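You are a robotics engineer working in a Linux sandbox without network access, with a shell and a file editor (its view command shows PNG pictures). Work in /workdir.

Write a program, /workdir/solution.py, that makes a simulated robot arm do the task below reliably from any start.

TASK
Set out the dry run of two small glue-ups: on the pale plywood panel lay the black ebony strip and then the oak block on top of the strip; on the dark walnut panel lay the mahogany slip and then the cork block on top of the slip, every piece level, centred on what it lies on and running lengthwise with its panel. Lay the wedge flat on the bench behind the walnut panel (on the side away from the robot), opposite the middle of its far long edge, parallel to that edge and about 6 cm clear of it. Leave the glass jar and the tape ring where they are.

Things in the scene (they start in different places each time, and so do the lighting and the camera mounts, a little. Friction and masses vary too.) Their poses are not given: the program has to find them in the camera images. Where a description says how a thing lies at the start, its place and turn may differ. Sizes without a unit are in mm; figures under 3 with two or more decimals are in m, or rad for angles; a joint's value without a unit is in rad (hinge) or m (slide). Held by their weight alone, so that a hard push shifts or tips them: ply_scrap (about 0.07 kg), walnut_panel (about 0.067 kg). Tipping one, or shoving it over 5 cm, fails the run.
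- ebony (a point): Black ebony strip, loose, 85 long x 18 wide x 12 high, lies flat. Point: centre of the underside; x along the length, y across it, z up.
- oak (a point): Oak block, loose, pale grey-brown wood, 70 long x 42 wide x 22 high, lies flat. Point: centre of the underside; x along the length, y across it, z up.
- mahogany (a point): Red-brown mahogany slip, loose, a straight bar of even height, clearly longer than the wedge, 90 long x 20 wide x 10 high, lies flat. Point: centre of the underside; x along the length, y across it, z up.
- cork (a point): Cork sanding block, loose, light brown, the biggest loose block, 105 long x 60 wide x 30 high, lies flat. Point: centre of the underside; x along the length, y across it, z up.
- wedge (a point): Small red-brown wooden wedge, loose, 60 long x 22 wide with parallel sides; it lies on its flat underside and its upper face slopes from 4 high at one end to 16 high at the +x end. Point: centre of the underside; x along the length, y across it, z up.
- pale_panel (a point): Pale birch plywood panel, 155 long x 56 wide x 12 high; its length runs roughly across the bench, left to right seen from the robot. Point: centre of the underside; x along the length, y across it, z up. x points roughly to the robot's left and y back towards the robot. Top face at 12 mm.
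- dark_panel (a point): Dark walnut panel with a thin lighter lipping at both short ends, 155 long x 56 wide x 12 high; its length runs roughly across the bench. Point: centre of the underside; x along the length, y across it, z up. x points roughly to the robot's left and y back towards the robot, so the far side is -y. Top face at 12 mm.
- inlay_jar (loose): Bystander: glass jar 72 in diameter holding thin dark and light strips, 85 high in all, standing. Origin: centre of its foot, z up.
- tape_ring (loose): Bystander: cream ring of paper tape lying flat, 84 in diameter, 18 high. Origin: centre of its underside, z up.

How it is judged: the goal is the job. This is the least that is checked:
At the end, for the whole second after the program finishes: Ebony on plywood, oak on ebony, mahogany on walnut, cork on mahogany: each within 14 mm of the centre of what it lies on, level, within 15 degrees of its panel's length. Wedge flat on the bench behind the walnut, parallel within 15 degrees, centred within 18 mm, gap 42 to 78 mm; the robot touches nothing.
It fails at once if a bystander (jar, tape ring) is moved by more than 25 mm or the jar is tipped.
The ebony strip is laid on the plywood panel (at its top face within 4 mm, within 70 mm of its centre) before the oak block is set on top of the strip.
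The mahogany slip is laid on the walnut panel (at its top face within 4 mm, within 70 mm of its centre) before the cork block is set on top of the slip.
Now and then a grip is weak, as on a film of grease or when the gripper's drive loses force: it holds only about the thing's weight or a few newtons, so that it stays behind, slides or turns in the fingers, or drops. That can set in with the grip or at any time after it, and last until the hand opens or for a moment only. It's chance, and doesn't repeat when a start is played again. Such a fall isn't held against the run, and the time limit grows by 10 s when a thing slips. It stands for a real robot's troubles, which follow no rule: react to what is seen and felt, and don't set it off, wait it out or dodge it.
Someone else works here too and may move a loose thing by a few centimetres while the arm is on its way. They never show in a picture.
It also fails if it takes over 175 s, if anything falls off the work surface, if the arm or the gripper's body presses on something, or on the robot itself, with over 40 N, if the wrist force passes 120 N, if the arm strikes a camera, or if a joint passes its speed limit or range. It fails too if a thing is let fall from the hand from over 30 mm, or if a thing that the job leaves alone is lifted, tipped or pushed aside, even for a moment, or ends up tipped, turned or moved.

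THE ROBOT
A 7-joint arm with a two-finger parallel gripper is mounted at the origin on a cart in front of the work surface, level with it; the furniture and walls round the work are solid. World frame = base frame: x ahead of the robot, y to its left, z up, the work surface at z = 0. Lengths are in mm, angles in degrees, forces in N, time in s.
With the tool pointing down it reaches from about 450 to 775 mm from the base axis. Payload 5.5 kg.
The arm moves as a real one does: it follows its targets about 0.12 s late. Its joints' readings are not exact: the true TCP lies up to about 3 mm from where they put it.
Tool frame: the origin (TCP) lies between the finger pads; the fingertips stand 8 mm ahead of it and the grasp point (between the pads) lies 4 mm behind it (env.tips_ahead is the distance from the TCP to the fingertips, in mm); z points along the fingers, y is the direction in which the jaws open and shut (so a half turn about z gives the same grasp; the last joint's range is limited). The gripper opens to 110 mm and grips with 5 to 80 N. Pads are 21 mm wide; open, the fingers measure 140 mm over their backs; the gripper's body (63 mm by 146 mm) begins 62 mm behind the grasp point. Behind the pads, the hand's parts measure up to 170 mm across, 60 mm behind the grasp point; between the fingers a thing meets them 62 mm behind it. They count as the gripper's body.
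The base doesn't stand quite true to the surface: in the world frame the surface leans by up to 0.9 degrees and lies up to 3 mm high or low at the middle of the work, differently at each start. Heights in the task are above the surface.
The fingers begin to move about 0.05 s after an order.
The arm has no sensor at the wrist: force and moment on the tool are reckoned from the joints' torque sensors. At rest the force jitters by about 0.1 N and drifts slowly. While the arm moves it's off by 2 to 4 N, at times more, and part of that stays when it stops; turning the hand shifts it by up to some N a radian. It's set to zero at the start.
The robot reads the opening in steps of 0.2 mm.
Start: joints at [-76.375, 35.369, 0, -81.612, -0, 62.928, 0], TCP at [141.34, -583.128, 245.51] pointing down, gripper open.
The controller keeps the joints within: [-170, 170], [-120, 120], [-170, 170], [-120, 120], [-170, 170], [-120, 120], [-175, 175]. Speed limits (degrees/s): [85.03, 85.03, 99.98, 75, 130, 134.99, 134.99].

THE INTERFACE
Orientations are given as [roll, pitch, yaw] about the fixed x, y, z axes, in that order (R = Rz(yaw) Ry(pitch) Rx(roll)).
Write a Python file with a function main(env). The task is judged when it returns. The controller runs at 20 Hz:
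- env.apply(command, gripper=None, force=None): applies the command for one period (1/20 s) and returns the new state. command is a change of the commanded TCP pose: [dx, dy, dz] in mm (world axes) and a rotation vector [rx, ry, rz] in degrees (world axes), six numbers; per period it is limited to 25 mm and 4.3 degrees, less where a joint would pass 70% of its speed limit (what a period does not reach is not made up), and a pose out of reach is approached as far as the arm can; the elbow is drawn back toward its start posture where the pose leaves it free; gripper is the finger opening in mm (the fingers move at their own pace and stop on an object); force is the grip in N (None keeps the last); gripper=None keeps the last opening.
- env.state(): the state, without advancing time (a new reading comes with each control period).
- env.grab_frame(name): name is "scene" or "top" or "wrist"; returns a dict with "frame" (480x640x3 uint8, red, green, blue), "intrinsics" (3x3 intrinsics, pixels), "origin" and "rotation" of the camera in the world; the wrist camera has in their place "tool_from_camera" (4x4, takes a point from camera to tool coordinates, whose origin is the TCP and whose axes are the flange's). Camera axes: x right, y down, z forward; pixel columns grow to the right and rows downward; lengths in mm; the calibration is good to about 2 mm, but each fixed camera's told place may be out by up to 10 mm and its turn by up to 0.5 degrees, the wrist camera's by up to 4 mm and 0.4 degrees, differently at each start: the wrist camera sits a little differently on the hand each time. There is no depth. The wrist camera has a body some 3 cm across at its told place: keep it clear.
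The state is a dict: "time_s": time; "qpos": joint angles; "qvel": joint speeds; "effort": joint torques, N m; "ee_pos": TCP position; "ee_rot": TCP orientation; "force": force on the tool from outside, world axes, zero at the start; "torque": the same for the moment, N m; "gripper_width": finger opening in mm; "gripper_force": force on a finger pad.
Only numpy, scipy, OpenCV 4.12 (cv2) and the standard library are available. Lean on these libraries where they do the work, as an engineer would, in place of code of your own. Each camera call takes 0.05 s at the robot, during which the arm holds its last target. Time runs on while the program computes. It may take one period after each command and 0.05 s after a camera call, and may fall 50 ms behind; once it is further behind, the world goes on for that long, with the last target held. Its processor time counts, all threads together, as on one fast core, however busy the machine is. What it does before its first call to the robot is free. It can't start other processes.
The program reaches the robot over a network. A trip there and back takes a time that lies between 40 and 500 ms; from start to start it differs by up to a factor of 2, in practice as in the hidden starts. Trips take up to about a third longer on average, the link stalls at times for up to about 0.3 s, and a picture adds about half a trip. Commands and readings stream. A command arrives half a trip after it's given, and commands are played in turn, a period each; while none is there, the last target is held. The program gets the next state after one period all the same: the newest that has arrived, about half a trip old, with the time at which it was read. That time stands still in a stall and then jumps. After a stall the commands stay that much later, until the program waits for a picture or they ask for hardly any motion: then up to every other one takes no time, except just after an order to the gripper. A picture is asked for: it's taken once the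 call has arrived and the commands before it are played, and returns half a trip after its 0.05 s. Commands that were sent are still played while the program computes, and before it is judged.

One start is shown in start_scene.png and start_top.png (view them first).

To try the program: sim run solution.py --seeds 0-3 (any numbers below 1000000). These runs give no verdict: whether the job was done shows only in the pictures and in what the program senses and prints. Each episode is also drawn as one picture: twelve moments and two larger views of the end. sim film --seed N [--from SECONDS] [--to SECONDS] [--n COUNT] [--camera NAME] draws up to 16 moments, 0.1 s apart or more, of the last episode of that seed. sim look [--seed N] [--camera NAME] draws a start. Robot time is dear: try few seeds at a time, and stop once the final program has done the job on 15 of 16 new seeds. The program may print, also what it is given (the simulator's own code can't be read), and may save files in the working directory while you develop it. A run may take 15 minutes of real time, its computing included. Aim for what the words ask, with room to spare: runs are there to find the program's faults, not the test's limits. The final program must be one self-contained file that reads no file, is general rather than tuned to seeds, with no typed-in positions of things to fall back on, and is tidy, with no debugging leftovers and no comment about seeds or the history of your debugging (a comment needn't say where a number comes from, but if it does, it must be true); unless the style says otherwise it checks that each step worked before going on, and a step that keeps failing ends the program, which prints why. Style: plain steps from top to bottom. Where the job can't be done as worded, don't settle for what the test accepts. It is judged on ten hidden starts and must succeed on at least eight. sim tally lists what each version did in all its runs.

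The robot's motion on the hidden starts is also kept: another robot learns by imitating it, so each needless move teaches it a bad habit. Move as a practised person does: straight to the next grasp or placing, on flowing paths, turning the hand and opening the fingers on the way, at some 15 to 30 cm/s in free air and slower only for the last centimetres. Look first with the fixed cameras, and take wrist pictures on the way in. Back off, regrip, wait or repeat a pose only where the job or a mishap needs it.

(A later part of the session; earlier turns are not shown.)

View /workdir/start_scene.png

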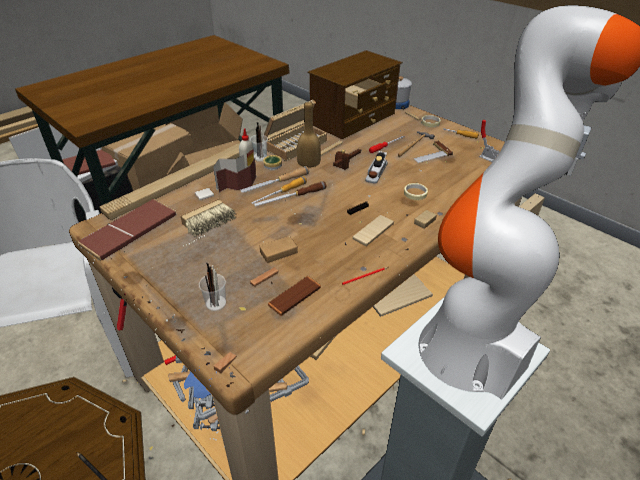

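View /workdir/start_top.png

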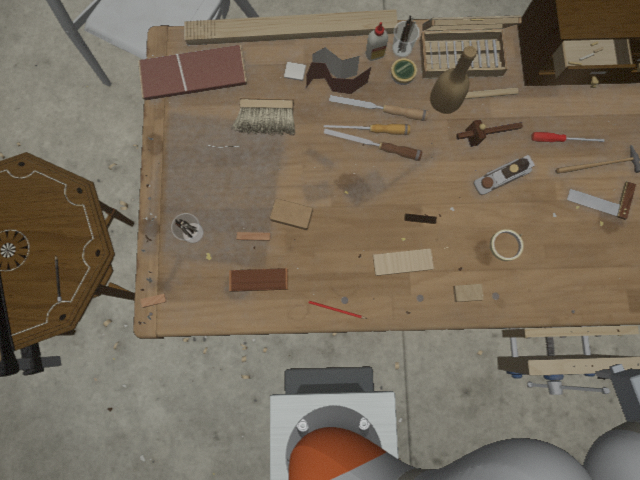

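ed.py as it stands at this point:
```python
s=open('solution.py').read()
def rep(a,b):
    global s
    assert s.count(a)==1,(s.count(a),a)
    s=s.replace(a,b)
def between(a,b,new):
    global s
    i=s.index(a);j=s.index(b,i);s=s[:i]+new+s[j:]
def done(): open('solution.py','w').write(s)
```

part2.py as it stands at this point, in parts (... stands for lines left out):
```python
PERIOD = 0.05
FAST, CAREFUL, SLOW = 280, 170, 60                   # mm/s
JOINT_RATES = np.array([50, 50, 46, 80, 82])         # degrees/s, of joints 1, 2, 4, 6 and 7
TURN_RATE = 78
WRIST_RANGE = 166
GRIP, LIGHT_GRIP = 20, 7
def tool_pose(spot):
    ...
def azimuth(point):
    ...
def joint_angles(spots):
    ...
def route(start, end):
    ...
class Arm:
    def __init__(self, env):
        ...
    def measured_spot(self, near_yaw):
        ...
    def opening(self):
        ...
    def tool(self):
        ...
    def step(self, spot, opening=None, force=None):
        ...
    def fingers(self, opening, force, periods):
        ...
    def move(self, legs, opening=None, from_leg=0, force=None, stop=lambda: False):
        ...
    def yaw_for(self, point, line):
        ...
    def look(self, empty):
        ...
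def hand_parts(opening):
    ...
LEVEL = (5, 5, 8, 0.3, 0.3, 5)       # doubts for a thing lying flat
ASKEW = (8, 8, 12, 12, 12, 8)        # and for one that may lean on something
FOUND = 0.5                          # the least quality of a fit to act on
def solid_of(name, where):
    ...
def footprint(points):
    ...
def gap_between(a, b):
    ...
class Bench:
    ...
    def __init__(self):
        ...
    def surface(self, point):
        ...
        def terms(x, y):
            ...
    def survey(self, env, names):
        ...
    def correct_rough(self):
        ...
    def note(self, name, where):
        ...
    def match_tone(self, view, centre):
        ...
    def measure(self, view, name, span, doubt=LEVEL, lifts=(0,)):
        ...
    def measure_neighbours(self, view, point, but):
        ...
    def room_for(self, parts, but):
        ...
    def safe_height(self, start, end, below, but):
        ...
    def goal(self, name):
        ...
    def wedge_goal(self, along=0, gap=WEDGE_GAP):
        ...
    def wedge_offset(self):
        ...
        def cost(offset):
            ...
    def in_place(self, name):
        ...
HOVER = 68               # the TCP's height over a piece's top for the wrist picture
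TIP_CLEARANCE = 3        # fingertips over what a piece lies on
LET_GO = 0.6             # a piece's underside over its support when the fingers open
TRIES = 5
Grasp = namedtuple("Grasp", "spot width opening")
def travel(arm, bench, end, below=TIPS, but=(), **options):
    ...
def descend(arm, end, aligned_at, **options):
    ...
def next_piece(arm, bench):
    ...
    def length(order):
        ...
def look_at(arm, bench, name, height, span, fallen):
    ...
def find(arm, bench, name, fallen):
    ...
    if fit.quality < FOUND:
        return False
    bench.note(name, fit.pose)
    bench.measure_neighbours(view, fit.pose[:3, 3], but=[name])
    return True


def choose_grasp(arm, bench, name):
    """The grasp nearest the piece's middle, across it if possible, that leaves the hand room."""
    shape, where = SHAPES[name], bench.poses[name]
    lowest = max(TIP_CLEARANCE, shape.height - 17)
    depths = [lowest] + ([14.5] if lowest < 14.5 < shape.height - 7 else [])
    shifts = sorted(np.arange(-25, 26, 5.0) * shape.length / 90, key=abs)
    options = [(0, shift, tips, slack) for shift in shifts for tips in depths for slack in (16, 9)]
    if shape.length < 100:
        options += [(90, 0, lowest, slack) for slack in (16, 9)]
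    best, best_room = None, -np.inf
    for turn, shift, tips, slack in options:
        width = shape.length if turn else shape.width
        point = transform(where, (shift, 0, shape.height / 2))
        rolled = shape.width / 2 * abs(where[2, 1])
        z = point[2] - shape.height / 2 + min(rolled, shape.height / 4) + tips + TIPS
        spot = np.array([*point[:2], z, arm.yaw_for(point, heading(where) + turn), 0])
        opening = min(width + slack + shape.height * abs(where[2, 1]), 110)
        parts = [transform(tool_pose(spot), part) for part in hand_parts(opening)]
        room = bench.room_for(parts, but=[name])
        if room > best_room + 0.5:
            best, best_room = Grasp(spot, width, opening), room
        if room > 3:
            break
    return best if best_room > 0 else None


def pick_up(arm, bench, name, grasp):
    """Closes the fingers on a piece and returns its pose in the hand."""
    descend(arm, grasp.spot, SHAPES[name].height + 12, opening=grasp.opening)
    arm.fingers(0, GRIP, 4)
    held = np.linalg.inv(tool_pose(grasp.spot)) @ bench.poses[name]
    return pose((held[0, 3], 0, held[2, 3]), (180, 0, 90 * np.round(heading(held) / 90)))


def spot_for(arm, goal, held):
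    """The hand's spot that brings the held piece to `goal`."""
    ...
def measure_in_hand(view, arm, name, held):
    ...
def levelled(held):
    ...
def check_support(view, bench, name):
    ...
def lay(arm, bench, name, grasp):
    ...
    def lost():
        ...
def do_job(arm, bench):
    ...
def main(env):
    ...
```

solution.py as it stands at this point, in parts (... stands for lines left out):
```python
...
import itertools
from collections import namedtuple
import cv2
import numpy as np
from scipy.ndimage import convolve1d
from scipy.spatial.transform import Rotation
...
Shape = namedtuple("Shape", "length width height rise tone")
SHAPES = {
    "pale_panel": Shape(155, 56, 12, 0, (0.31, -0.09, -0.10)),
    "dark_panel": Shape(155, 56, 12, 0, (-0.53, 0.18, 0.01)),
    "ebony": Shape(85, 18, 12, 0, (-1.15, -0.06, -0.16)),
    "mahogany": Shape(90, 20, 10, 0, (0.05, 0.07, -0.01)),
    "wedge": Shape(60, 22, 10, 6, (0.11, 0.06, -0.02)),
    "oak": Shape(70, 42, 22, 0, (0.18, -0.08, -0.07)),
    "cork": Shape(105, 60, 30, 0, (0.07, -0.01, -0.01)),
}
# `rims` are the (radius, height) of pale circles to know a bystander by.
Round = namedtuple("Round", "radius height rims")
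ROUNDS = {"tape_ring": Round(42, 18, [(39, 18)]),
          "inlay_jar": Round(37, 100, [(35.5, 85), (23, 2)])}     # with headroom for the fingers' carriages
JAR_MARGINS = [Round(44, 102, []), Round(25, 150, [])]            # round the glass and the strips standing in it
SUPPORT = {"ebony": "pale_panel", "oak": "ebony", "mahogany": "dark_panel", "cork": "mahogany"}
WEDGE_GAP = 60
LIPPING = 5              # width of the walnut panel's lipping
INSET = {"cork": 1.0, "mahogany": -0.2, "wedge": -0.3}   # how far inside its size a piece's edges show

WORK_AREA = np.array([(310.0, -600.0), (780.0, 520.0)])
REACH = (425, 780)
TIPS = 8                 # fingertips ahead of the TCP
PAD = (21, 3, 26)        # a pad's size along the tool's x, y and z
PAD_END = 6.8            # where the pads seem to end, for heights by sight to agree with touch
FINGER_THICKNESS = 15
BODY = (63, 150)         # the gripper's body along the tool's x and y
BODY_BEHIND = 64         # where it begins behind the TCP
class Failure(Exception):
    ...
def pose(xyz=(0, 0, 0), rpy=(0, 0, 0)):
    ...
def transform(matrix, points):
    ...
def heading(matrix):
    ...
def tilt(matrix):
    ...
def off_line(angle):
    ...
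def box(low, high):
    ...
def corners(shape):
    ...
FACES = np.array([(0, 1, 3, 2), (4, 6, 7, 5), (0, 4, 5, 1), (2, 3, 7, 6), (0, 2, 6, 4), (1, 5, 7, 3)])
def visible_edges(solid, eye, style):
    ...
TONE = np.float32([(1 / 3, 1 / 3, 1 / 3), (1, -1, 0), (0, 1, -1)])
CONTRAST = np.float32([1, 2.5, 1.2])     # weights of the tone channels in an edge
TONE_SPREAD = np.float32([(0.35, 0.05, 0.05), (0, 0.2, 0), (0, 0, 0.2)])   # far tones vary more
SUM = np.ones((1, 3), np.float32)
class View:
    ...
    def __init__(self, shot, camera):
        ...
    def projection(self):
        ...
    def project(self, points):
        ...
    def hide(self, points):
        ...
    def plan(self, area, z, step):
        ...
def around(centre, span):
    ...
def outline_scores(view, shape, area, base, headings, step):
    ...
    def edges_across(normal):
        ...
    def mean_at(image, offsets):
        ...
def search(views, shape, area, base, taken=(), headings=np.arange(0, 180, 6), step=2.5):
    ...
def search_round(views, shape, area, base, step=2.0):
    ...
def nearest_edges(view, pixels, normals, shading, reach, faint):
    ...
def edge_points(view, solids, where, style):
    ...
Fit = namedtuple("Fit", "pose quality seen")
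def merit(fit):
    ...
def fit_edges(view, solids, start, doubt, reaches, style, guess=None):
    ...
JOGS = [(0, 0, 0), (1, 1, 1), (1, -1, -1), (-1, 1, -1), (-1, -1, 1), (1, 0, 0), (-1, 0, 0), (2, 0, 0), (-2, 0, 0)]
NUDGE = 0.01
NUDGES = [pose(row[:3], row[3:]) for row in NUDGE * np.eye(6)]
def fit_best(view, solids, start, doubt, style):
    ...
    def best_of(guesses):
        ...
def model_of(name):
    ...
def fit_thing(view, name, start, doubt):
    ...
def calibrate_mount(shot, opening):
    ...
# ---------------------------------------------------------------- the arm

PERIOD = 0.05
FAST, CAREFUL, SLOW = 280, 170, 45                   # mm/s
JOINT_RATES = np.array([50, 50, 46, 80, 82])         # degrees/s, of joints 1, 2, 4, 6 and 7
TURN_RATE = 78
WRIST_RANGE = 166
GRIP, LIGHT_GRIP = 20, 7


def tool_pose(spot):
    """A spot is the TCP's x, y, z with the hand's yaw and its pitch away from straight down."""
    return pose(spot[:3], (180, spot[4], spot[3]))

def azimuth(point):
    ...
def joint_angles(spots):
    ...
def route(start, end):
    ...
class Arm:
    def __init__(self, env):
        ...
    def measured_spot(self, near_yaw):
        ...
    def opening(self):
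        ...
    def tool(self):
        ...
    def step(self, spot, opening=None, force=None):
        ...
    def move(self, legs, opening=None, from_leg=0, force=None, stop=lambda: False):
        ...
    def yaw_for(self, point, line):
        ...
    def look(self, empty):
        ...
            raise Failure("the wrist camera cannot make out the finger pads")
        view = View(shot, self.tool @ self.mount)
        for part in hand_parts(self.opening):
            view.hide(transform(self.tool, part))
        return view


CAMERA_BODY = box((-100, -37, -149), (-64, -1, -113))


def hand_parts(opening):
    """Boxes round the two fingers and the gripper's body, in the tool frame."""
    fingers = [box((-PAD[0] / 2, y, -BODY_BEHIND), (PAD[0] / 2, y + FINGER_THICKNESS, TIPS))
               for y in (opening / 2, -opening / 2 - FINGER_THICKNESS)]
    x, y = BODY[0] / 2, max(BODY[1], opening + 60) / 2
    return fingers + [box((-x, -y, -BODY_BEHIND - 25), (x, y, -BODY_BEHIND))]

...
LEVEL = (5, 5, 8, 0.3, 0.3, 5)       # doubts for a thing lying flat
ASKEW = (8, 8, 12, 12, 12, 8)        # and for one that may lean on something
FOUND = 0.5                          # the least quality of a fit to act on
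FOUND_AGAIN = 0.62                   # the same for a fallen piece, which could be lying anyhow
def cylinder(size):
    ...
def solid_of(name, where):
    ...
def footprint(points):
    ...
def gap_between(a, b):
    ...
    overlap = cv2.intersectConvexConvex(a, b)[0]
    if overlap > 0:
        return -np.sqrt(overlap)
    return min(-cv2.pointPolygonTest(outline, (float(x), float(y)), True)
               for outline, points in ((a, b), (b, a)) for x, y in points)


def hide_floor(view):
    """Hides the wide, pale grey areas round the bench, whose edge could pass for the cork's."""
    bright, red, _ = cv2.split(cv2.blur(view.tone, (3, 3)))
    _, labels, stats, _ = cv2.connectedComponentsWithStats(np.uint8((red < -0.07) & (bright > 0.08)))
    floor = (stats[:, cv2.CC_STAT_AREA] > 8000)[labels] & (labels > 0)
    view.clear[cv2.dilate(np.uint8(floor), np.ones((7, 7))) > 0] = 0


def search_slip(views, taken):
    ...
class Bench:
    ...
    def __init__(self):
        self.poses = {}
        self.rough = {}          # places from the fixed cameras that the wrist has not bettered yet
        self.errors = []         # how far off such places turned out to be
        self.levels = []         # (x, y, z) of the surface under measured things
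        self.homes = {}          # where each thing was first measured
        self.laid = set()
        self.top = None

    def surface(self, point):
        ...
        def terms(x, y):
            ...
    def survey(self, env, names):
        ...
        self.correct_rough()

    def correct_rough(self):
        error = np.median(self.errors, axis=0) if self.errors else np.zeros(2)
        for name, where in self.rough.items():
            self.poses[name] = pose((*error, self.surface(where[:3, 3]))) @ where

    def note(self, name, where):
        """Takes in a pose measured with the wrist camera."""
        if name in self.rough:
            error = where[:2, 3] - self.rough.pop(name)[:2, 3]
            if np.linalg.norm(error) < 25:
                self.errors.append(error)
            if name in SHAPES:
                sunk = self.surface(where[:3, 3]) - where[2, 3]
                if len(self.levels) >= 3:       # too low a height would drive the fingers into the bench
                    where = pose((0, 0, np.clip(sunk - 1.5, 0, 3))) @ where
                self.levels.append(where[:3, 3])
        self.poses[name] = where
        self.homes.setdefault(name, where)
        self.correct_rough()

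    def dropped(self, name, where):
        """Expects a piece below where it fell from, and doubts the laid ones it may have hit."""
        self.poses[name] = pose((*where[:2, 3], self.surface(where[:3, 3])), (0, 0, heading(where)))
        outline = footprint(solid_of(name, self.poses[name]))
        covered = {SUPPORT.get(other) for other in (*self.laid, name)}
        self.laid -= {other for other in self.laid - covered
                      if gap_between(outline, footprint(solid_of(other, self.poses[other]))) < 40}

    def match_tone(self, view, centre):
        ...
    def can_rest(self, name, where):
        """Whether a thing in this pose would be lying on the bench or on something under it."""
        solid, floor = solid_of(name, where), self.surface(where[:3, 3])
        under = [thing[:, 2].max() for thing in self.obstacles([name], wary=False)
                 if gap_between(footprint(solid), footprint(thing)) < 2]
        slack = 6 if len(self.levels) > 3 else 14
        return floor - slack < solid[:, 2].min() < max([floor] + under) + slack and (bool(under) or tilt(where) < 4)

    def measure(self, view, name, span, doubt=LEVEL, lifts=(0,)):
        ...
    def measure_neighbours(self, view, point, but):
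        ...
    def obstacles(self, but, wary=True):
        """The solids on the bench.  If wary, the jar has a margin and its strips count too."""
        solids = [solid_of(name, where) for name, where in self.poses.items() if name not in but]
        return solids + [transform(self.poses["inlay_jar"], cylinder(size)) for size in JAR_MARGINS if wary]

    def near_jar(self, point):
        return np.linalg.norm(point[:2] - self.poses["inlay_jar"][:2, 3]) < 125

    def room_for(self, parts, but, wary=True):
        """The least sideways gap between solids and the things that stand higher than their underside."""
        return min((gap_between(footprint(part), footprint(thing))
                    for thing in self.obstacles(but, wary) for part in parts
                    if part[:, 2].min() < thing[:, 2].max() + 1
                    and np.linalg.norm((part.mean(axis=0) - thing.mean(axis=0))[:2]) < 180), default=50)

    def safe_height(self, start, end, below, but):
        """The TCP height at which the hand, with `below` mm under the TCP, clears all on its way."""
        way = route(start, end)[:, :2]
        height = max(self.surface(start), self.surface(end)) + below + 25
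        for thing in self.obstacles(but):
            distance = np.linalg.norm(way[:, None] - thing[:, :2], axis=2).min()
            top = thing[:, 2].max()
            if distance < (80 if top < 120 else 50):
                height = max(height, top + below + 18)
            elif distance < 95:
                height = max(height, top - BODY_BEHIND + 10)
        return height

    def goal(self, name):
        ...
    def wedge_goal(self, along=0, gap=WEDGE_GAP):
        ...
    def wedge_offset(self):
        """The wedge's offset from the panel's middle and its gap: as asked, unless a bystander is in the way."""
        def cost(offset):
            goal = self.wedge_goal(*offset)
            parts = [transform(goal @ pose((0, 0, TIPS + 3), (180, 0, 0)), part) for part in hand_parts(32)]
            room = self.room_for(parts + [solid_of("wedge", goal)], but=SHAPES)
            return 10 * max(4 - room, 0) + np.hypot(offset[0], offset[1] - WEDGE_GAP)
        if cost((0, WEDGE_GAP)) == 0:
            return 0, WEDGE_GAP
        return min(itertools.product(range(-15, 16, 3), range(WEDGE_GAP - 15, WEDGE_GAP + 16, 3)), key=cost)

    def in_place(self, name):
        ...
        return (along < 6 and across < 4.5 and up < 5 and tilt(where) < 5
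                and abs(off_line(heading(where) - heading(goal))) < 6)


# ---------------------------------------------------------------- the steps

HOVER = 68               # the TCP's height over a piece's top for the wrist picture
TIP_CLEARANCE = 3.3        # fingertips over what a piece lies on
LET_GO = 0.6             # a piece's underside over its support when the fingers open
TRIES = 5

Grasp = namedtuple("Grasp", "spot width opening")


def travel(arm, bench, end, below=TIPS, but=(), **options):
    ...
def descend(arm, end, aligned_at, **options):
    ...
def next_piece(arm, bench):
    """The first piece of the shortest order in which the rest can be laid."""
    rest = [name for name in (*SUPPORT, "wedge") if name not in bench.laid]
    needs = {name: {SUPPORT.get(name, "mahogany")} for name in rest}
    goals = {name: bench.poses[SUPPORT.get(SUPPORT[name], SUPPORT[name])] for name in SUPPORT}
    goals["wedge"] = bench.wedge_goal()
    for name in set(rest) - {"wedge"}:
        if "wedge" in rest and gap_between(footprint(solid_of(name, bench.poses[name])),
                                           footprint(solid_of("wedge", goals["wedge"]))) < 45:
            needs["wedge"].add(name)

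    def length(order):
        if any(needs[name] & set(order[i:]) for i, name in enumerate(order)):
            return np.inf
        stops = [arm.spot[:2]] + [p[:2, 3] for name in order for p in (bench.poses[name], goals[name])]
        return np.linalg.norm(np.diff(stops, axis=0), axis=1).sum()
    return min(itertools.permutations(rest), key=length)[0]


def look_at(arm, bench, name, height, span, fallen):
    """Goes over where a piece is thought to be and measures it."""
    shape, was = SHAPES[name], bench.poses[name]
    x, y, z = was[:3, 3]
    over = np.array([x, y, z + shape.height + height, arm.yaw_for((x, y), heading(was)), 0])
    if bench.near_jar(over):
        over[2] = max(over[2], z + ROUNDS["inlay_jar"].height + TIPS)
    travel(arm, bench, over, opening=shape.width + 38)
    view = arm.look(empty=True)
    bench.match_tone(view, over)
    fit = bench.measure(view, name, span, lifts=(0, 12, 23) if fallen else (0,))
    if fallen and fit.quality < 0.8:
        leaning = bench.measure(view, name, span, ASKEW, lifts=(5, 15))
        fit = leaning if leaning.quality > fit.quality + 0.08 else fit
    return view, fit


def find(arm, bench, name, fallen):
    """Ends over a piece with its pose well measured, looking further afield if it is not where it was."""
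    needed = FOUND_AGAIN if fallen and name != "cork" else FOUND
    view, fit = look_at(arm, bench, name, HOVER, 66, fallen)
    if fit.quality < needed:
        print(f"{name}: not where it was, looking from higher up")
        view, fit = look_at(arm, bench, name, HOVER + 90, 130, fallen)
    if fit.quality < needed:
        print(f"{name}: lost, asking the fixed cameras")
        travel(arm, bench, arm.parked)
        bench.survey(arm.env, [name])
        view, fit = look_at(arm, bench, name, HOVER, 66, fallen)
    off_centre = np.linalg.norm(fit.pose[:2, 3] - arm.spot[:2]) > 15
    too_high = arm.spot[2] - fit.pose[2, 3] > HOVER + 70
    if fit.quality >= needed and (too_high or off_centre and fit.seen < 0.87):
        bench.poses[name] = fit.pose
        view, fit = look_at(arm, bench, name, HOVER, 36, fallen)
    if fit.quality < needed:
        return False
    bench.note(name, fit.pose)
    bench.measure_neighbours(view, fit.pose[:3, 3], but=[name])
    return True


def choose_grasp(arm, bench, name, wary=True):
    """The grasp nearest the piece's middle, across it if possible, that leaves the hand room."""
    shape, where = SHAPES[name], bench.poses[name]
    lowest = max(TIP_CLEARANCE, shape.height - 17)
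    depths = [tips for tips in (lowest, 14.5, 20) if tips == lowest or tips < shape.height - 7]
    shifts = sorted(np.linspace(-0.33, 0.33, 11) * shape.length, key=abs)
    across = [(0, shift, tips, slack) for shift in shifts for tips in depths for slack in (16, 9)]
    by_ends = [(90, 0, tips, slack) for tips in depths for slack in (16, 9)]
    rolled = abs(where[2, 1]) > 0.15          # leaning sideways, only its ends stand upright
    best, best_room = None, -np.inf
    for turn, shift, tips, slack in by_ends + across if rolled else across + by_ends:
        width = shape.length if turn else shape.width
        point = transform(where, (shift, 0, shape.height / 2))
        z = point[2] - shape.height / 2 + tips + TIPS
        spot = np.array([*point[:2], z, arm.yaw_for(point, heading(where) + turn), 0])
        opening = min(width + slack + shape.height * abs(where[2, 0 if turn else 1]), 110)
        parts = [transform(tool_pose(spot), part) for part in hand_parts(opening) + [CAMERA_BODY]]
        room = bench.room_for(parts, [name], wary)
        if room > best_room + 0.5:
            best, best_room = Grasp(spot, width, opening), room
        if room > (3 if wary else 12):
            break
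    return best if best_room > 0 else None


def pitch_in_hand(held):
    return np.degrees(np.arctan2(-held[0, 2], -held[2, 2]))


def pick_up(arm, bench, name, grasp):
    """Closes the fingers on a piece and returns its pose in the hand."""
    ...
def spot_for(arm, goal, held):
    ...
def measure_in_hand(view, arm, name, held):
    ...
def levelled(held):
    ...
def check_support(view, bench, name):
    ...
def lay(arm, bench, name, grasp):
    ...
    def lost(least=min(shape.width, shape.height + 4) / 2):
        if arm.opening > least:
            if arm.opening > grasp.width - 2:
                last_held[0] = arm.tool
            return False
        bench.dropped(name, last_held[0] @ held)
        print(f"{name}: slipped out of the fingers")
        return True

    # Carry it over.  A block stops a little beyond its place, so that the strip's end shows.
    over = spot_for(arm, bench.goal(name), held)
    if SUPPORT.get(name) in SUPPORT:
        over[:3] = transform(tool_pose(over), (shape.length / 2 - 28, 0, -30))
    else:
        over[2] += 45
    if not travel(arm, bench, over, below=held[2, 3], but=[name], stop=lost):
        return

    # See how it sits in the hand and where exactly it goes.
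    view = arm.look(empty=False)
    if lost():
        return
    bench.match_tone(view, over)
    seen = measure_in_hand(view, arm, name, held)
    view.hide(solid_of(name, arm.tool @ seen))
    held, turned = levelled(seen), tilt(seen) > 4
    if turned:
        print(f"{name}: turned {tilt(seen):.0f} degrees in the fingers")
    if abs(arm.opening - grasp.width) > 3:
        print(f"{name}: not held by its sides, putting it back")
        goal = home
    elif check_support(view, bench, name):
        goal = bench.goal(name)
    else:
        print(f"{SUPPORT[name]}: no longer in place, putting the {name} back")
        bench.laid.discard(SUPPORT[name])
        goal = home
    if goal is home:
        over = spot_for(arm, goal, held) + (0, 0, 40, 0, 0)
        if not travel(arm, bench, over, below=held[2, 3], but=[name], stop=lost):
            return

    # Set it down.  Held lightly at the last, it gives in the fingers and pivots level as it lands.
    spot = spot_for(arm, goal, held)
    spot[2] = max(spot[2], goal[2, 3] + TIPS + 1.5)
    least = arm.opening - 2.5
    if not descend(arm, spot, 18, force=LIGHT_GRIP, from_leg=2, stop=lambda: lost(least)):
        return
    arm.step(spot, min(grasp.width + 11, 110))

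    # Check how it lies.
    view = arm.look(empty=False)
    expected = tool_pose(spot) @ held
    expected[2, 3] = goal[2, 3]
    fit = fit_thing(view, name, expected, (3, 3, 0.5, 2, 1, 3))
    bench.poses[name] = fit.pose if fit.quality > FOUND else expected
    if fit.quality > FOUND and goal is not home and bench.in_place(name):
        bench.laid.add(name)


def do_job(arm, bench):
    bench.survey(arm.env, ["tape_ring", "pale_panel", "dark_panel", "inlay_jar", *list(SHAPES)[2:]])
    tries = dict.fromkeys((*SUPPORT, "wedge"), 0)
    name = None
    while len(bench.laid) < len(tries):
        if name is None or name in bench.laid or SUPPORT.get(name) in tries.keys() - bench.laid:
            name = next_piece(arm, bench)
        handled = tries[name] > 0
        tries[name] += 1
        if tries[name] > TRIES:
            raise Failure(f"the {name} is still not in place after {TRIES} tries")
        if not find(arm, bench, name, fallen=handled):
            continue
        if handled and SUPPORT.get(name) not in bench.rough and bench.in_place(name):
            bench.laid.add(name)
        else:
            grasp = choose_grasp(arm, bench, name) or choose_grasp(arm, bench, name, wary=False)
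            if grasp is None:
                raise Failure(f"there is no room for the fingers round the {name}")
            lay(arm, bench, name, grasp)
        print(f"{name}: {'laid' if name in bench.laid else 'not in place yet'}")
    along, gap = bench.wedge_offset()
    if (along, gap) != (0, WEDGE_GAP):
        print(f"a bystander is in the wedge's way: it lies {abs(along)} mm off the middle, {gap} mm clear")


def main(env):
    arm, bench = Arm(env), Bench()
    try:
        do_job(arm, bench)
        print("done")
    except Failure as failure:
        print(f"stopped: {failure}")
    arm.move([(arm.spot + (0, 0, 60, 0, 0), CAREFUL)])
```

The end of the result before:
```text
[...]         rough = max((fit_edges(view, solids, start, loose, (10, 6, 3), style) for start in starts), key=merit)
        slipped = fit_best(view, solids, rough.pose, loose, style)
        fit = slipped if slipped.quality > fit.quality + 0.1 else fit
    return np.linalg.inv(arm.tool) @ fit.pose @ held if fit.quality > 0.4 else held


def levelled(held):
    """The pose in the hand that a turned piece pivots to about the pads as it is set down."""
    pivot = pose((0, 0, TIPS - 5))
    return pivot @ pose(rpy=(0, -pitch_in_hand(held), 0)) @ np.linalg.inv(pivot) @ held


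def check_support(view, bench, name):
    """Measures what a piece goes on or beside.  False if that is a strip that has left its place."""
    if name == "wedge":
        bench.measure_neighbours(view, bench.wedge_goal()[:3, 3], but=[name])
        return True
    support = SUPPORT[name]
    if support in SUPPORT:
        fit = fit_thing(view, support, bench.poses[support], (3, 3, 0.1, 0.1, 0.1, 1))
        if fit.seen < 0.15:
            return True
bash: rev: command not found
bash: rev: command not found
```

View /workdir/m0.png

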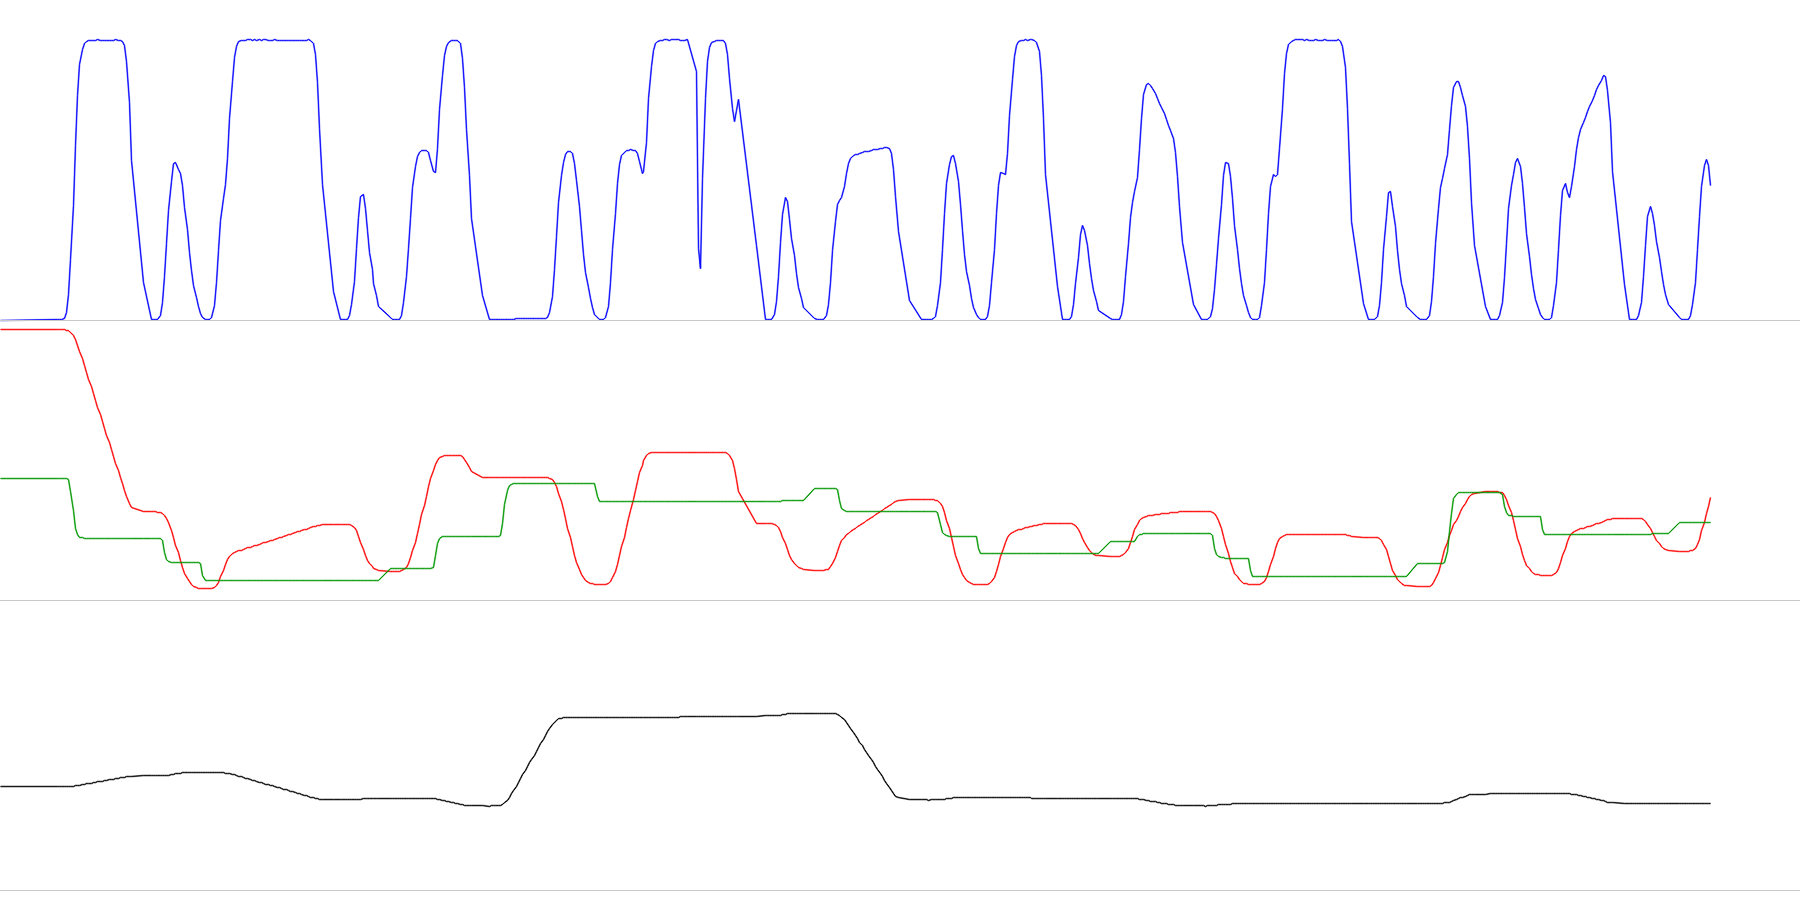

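```bash
cd /workdir; grep -E '^2 ' t2.out | tail -c 70; python3 - <<'E'
from ed import *
rep("slack = 6 if len(self.levels) > 3 else 14","slack = 6 if len(self.levels) > 3 and name in self.homes else 14")
between("    def note(self","    def dropped",'''    def note(self, name, where):
        """Takes in a pose measured with the wrist camera.  A first one also tells of the bench and the top camera."""
        rough = self.rough.pop(name, None)
        if name not in self.homes:
            error = where[:2, 3] - rough[:2, 3]
            if np.linalg.norm(error) < 25:
                self.errors.append(error)
            if name in SHAPES:
                self.levels.append(where[:3, 3])
            self.homes[name] = where
        if len(self.levels) > 3:        # too low a height would drive the fingers into the bench
            where = pose((0, 0, np.clip(self.surface(where[:3, 3]) - where[2, 3] - 1, 0, 3))) @ where
        self.poses[name] = where
        self.correct_rough()

''')
rep("    bench.note(name, fit.pose)\n    bench.measure_n","    bench.note(name, fit.pose)\n    if not fallen:\n        bench.homes[name] = bench.poses[name]\n    bench.measure_n")
rep("# where each thing was first measured","# where each thing lay at first")
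between("    if bench.near_jar(over):","    view = arm.look(empty=True)",'''    opening = shape.width + 38
    if bench.near_jar(over):        # stay above the jar, with the hand already turned to miss it
        over[2] = max(over[2], z + ROUNDS["inlay_jar"].height + TIPS)
        grasp = choose_grasp(arm, bench, name)
        if grasp and grasp.width == shape.length:
            over[3], opening = grasp.spot[3], min(shape.length + 20, WIDEST)
    travel(arm, bench, over, opening=opening)
''')
between("def choose_grasp","def pitch_in_hand",'''def choose_grasp(arm, bench, name):
    """The grasp nearest the piece's middle, across it if possible, that leaves the hand room; or None."""
    shape, where = SHAPES[name], bench.poses[name]
    lowest = max(TIP_CLEARANCE, shape.height - 17)
    depths = [tips for tips in (lowest, 14.5, 20) if tips == lowest or tips < shape.height - 7]
    shifts = sorted(np.linspace(-0.33, 0.33, 11) * shape.length, key=abs)
    across = [(0, shift, tips, slack) for shift in shifts for tips in depths for slack in (16, 9)]
    by_ends = [(90, 0, tips, slack) for tips in depths for slack in (16, 9)]
    rolled = abs(where[2, 1]) > 0.15          # leaning sideways, only its ends stand upright
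    end_on = bench.near_jar(arm.spot) and abs(off_line(arm.spot[3] - heading(where))) > 60
    options = by_ends + across if rolled or end_on else across + by_ends
    for wary, enough in ((True, 3), (False, 12)):
        obstacles = bench.obstacles([name], wary)
        best, best_room = None, -0.5
        for turn, shift, tips, slack in options:
            width = shape.length if turn else shape.width
            x, y, z = transform(where, (shift, 0, shape.height / 2))
            spot = np.array([x, y, z - shape.height / 2 + tips + TIPS, arm.yaw_for((x, y), heading(where) + turn), 0])
            opening = min(width + slack + shape.height * abs(where[2, 0 if turn else 1]), WIDEST)
            room = room_for([transform(tool_pose(spot), part) for part in hand_parts(opening) + [CAMERA_BODY]],
                            obstacles)
            if room > best_room + 0.5:
                best, best_room = Grasp(spot, width, opening), room
            if room > enough:
                break
        if best:
            return best
    return None


''')
between("    def room_for(self","    def safe_height","")
rep("def hide_floor",'''def room_for(parts, obstacles):
    """The least sideways gap between solids and the obstacles that stand higher than their underside."""
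    return min((gap_between(footprint(part), footprint(thing)) for thing in obstacles for part in parts
                if part[:, 2].min() < thing[:, 2].max() + 1
                and np.linalg.norm(part[:, :2].mean(axis=0) - thing[:, :2].mean(axis=0)) < 180), default=50)


def hide_floor''')
rep('''room = self.room_for(parts + [solid_of("wedge", goal)], but=SHAPES)''','''room = room_for(parts + [solid_of("wedge", goal)], bystanders)''')
rep("        def cost(offset):","        bystanders = self.obstacles(but=SHAPES)\n\n        def cost(offset):")
rep("min(grasp.width + 11, 110)","min(grasp.width + 11, WIDEST)")
rep("CAMERA_BODY = box((-100, -37, -149), (-64, -1, -113))\n\n\n","")
rep("GRIP, LIGHT_GRIP = 20, 7","GRIP, LIGHT_GRIP = 20, 7                             # N\nWIDEST = 110\nCAMERA_BODY = box((-100, -37, -149), (-64, -1, -113))")
rep("TIP_CLEARANCE = 3.3        #","TIP_CLEARANCE = 3.3      #")
between("def do_job","def main(env)",'''def do_job(arm, bench):
    # Find everything with the fixed cameras, the plainest things first.
    bench.survey(arm.env, ["tape_ring", "pale_panel", "dark_panel", "inlay_jar",
                           "ebony", "mahogany", "wedge", "oak", "cork"])

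    name, tries = None, dict.fromkeys(PIECES, 0)
    while len(bench.laid) < len(PIECES):
        # Stay with a piece until it is laid, unless the strip it goes on needs laying again.
        if name is None or name in bench.laid or SUPPORT.get(name) in set(PIECES) - bench.laid:
            name = next_piece(arm, bench)
        tries[name] += 1
        if tries[name] > TRIES:
            raise Failure(f"the {name} is still not in place after {TRIES} tries")

        # Go over it and measure it.  After a mishap it may turn out to lie right.
        again = tries[name] > 1
        if not find(arm, bench, name, fallen=again):
            continue
        if again and SUPPORT.get(name) not in bench.rough and bench.in_place(name):
            bench.laid.add(name)
            print(f"{name}: lies in place")
            continue

        # Pick it up, lay it and check how it lies.
        grasp = choose_grasp(arm, bench, name)
        if grasp is None:
            raise Failure(f"there is no room for the fingers round the {name}")
        lay(arm, bench, name, grasp)
        if name in bench.laid:
            print(f"{name}: laid, {np.linalg.norm((bench.poses[name] - bench.goal(name))[:2, 3]):.1f} mm off")

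    along, gap = bench.wedge_offset()
    if (along, gap) != (0, WEDGE_GAP):
        print(f"a bystander is in the wedge's way: it lies {abs(along)} mm off the middle, {gap} mm clear")


''')
rep("WEDGE_GAP = 60",'PIECES = (*SUPPORT, "wedge")\nWEDGE_GAP = 60')
rep('for name in (*SUPPORT, "wedge") if','for name in PIECES if')
done()
E
sed -n 1,60p solution.py; sed -n '/^def check_support/,/^def do_job/p' solution.py; python3 -m pyflakes solution.py; awk 'length>120' solution.py; for s in 112 123; do sim run solution.py --seeds $s; done
```

```text
w0.65 0.65/0.38 0.78/0.33 0.60/0.55!![ 493. -474.][451. 483.] (0, 60)
"""Sets out two dry glue-ups and a wedge on the bench.

The fixed cameras find every thing roughly.  The wrist camera, calibrated on the
finger pads, then measures each one on the way in by fitting its edges; the known
size gives the height as well, so the stiff arm never has to feel for the bench.
Lengths are in mm and angles in degrees.  A pose is a 4x4 matrix.
"""
import itertools
from collections import namedtuple

import cv2
import numpy as np
from scipy.ndimage import convolve1d
from scipy.spatial.transform import Rotation

cv2.setNumThreads(1)

# `rise` is how much higher the +x end is than the middle.  `tone` is the top face's
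# (brightness, red over green, green over blue) as log ratios to the bench's.
Shape = namedtuple("Shape", "length width height rise tone")
SHAPES = {
    "pale_panel": Shape(155, 56, 12, 0, (0.31, -0.09, -0.10)),
    "dark_panel": Shape(155, 56, 12, 0, (-0.53, 0.18, 0.01)),
    "ebony": Shape(85, 18, 12, 0, (-1.15, -0.06, -0.16)),
    "mahogany": Shape(90, 20, 10, 0, (0.05, 0.07, -0.01)),
    "wedge": Shape(60, 22, 10, 6, (0.11, 0.06, -0.02)),
    "oak": Shape(70, 42, 22, 0, (0.18, -0.08, -0.07)),
    "cork": Shape(105, 60, 30, 0, (0.07, -0.01, -0.01)),
}
# `rims` are the (radius, height) of pale circles to know a bystander by.
Round = namedtuple("Round", "radius height rims")
ROUNDS = {"tape_ring": Round(42, 18, [(39, 18)]),
          "inlay_jar": Round(37, 100, [(35.5, 85), (23, 2)])}     # with headroom for the fingers' carriages
JAR_MARGINS = [Round(44, 102, []), Round(25, 150, [])]            # round the glass and the strips standing in it
SUPPORT = {"ebony": "pale_panel", "oak": "ebony", "mahogany": "dark_panel", "cork": "mahogany"}
PIECES = (*SUPPORT, "wedge")
WEDGE_GAP = 60
LIPPING = 5              # width of the walnut panel's lipping
INSET = {"cork": 1.0, "mahogany": -0.2, "wedge": -0.3}   # how far inside its size a piece's edges show

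WORK_AREA = np.array([(310.0, -600.0), (780.0, 520.0)])
REACH = (425, 780)
TIPS = 8                 # fingertips ahead of the TCP
PAD = (21, 3, 26)        # a pad's size along the tool's x, y and z
PAD_END = 6.8            # where the pads seem to end, for heights by sight to agree with touch
FINGER_THICKNESS = 15
BODY = (63, 150)         # the gripper's body along the tool's x and y
BODY_BEHIND = 64         # where it begins behind the TCP


class Failure(Exception):
    """A step that cannot be made to work."""


# ---------------------------------------------------------------- geometry

def pose(xyz=(0, 0, 0), rpy=(0, 0, 0)):
    matrix = np.eye(4)
    matrix[:3, :3] = Rotation.from_euler("xyz", rpy, degrees=True).as_matrix()
    matrix[:3, 3] = xyz
def check_support(view, bench, name):
    """Measures what a piece goes on or beside.  False if that is a strip that has left its place."""
    if name == "wedge":
        bench.measure_neighbours(view, bench.wedge_goal()[:3, 3], but=[name])
        return True
    support = SUPPORT[name]
    if support in SUPPORT:
        fit = fit_thing(view, support, bench.poses[support], (3, 3, 0.1, 0.1, 0.1, 1))
        if fit.seen < 0.15:
            return True
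        bench.poses[support] = fit.pose
        return fit.quality > FOUND and bench.in_place(support)
    fit = bench.measure(view, support, 60)
    if fit.quality > 0.6:
        bench.note(support, fit.pose)
        if name == "mahogany" and "wedge" in bench.laid and not bench.in_place("wedge"):
            bench.laid.discard("wedge")
    if support in bench.rough:
        raise Failure(f"the wrist camera cannot make out the {support}")
    return True


def lay(arm, bench, name, grasp):
    """Takes a piece to its place and lets it go.  The bench then knows where it is, or is likely to be."""
    shape, home = SHAPES[name], bench.homes[name]
    held = pick_up(arm, bench, name, grasp)
    last_held = [tool_pose(grasp.spot)]

    def lost(least=min(shape.width, shape.height + 4) / 2):
        if arm.opening > least:
            if arm.opening > grasp.width - 2:
                last_held[0] = arm.tool
            return False
        bench.dropped(name, last_held[0] @ held)
        print(f"{name}: slipped out of the fingers")
        return True

    # Carry it over.  A block stops a little beyond its place, so that the strip's end shows.
    over = spot_for(arm, bench.goal(name), held)
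    if SUPPORT.get(name) in SUPPORT:
        over[:3] = transform(tool_pose(over), (shape.length / 2 - 28, 0, -30))
    else:
        over[2] += 45
    if not travel(arm, bench, over, below=held[2, 3], but=[name], stop=lost):
        return

    # See how it sits in the hand and where exactly it goes.
    view = arm.look(empty=False)
    if lost():
        return
    bench.match_tone(view, over)
    seen = measure_in_hand(view, arm, name, held)
    view.hide(solid_of(name, arm.tool @ seen))
    held, turned = levelled(seen), tilt(seen) > 4
    if turned:
        print(f"{name}: turned {tilt(seen):.0f} degrees in the fingers")
    if abs(arm.opening - grasp.width) > 3:
        print(f"{name}: not held by its sides, putting it back")
        goal = home
    elif check_support(view, bench, name):
        goal = bench.goal(name)
    else:
        print(f"{SUPPORT[name]}: no longer in place, putting the {name} back")
        bench.laid.discard(SUPPORT[name])
        goal = home
    if goal is home:
        over = spot_for(arm, goal, held) + (0, 0, 40, 0, 0)
        if not travel(arm, bench, over, below=held[2, 3], but=[name], stop=lost):
            return

    # Set it down.  Held lightly at the last, it gives in the fingers and pivots level as it lands.
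    spot = spot_for(arm, goal, held)
    spot[2] = max(spot[2], goal[2, 3] + TIPS + 1.5)
    least = arm.opening - 2.5
    if not descend(arm, spot, 18, force=LIGHT_GRIP, from_leg=2, stop=lambda: lost(least)):
        return
    arm.step(spot, min(grasp.width + 11, WIDEST))

    # Check how it lies.
    view = arm.look(empty=False)
    expected = tool_pose(spot) @ held
    expected[2, 3] = goal[2, 3]
    fit = fit_thing(view, name, expected, (3, 3, 0.5, 2, 1, 3))
    bench.poses[name] = fit.pose if fit.quality > FOUND else expected
    if fit.quality > FOUND and goal is not home and bench.in_place(name):
        bench.laid.add(name)


def do_job(arm, bench):
seed 112: ran (40.36 s, 1.93 s of it while the program computed)
  peaks (forces smoothed over 0.04 s; joint_speed as a share of its limit): {'wrist_N': 5.14, 'joint_speed': 0.6}
  printed:
    mahogany: laid, 0.4 mm off
    wedge: laid, 0.5 mm off
    ebony: laid, 0.7 mm off
    oak: laid, 0.3 mm off
    cork: laid, 1.0 mm off
    done
seed 112 drawn, picture: /workdir/pics/film_85_112.png
1 run
seed 123: ran (38.13 s, 2.25 s of it while the program computed)
  peaks (forces smoothed over 0.04 s; joint_speed as a share of its limit): {'wrist_N': 3.21, 'joint_speed': 0.61}; upsets: ['ebony_offcut was moved 18 mm at 5.3 s']
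  printed:
    mahogany: laid, 0.2 mm off
    ebony: laid, 0.4 mm off
    oak: laid, 0.2 mm off
    cork: laid, 0.1 mm off
    wedge: slipped out of the fingers
    stopped: there is no room for the fingers round the wedge
seed 123 drawn, picture: /workdir/pics/film_86_123.png
1 run
```

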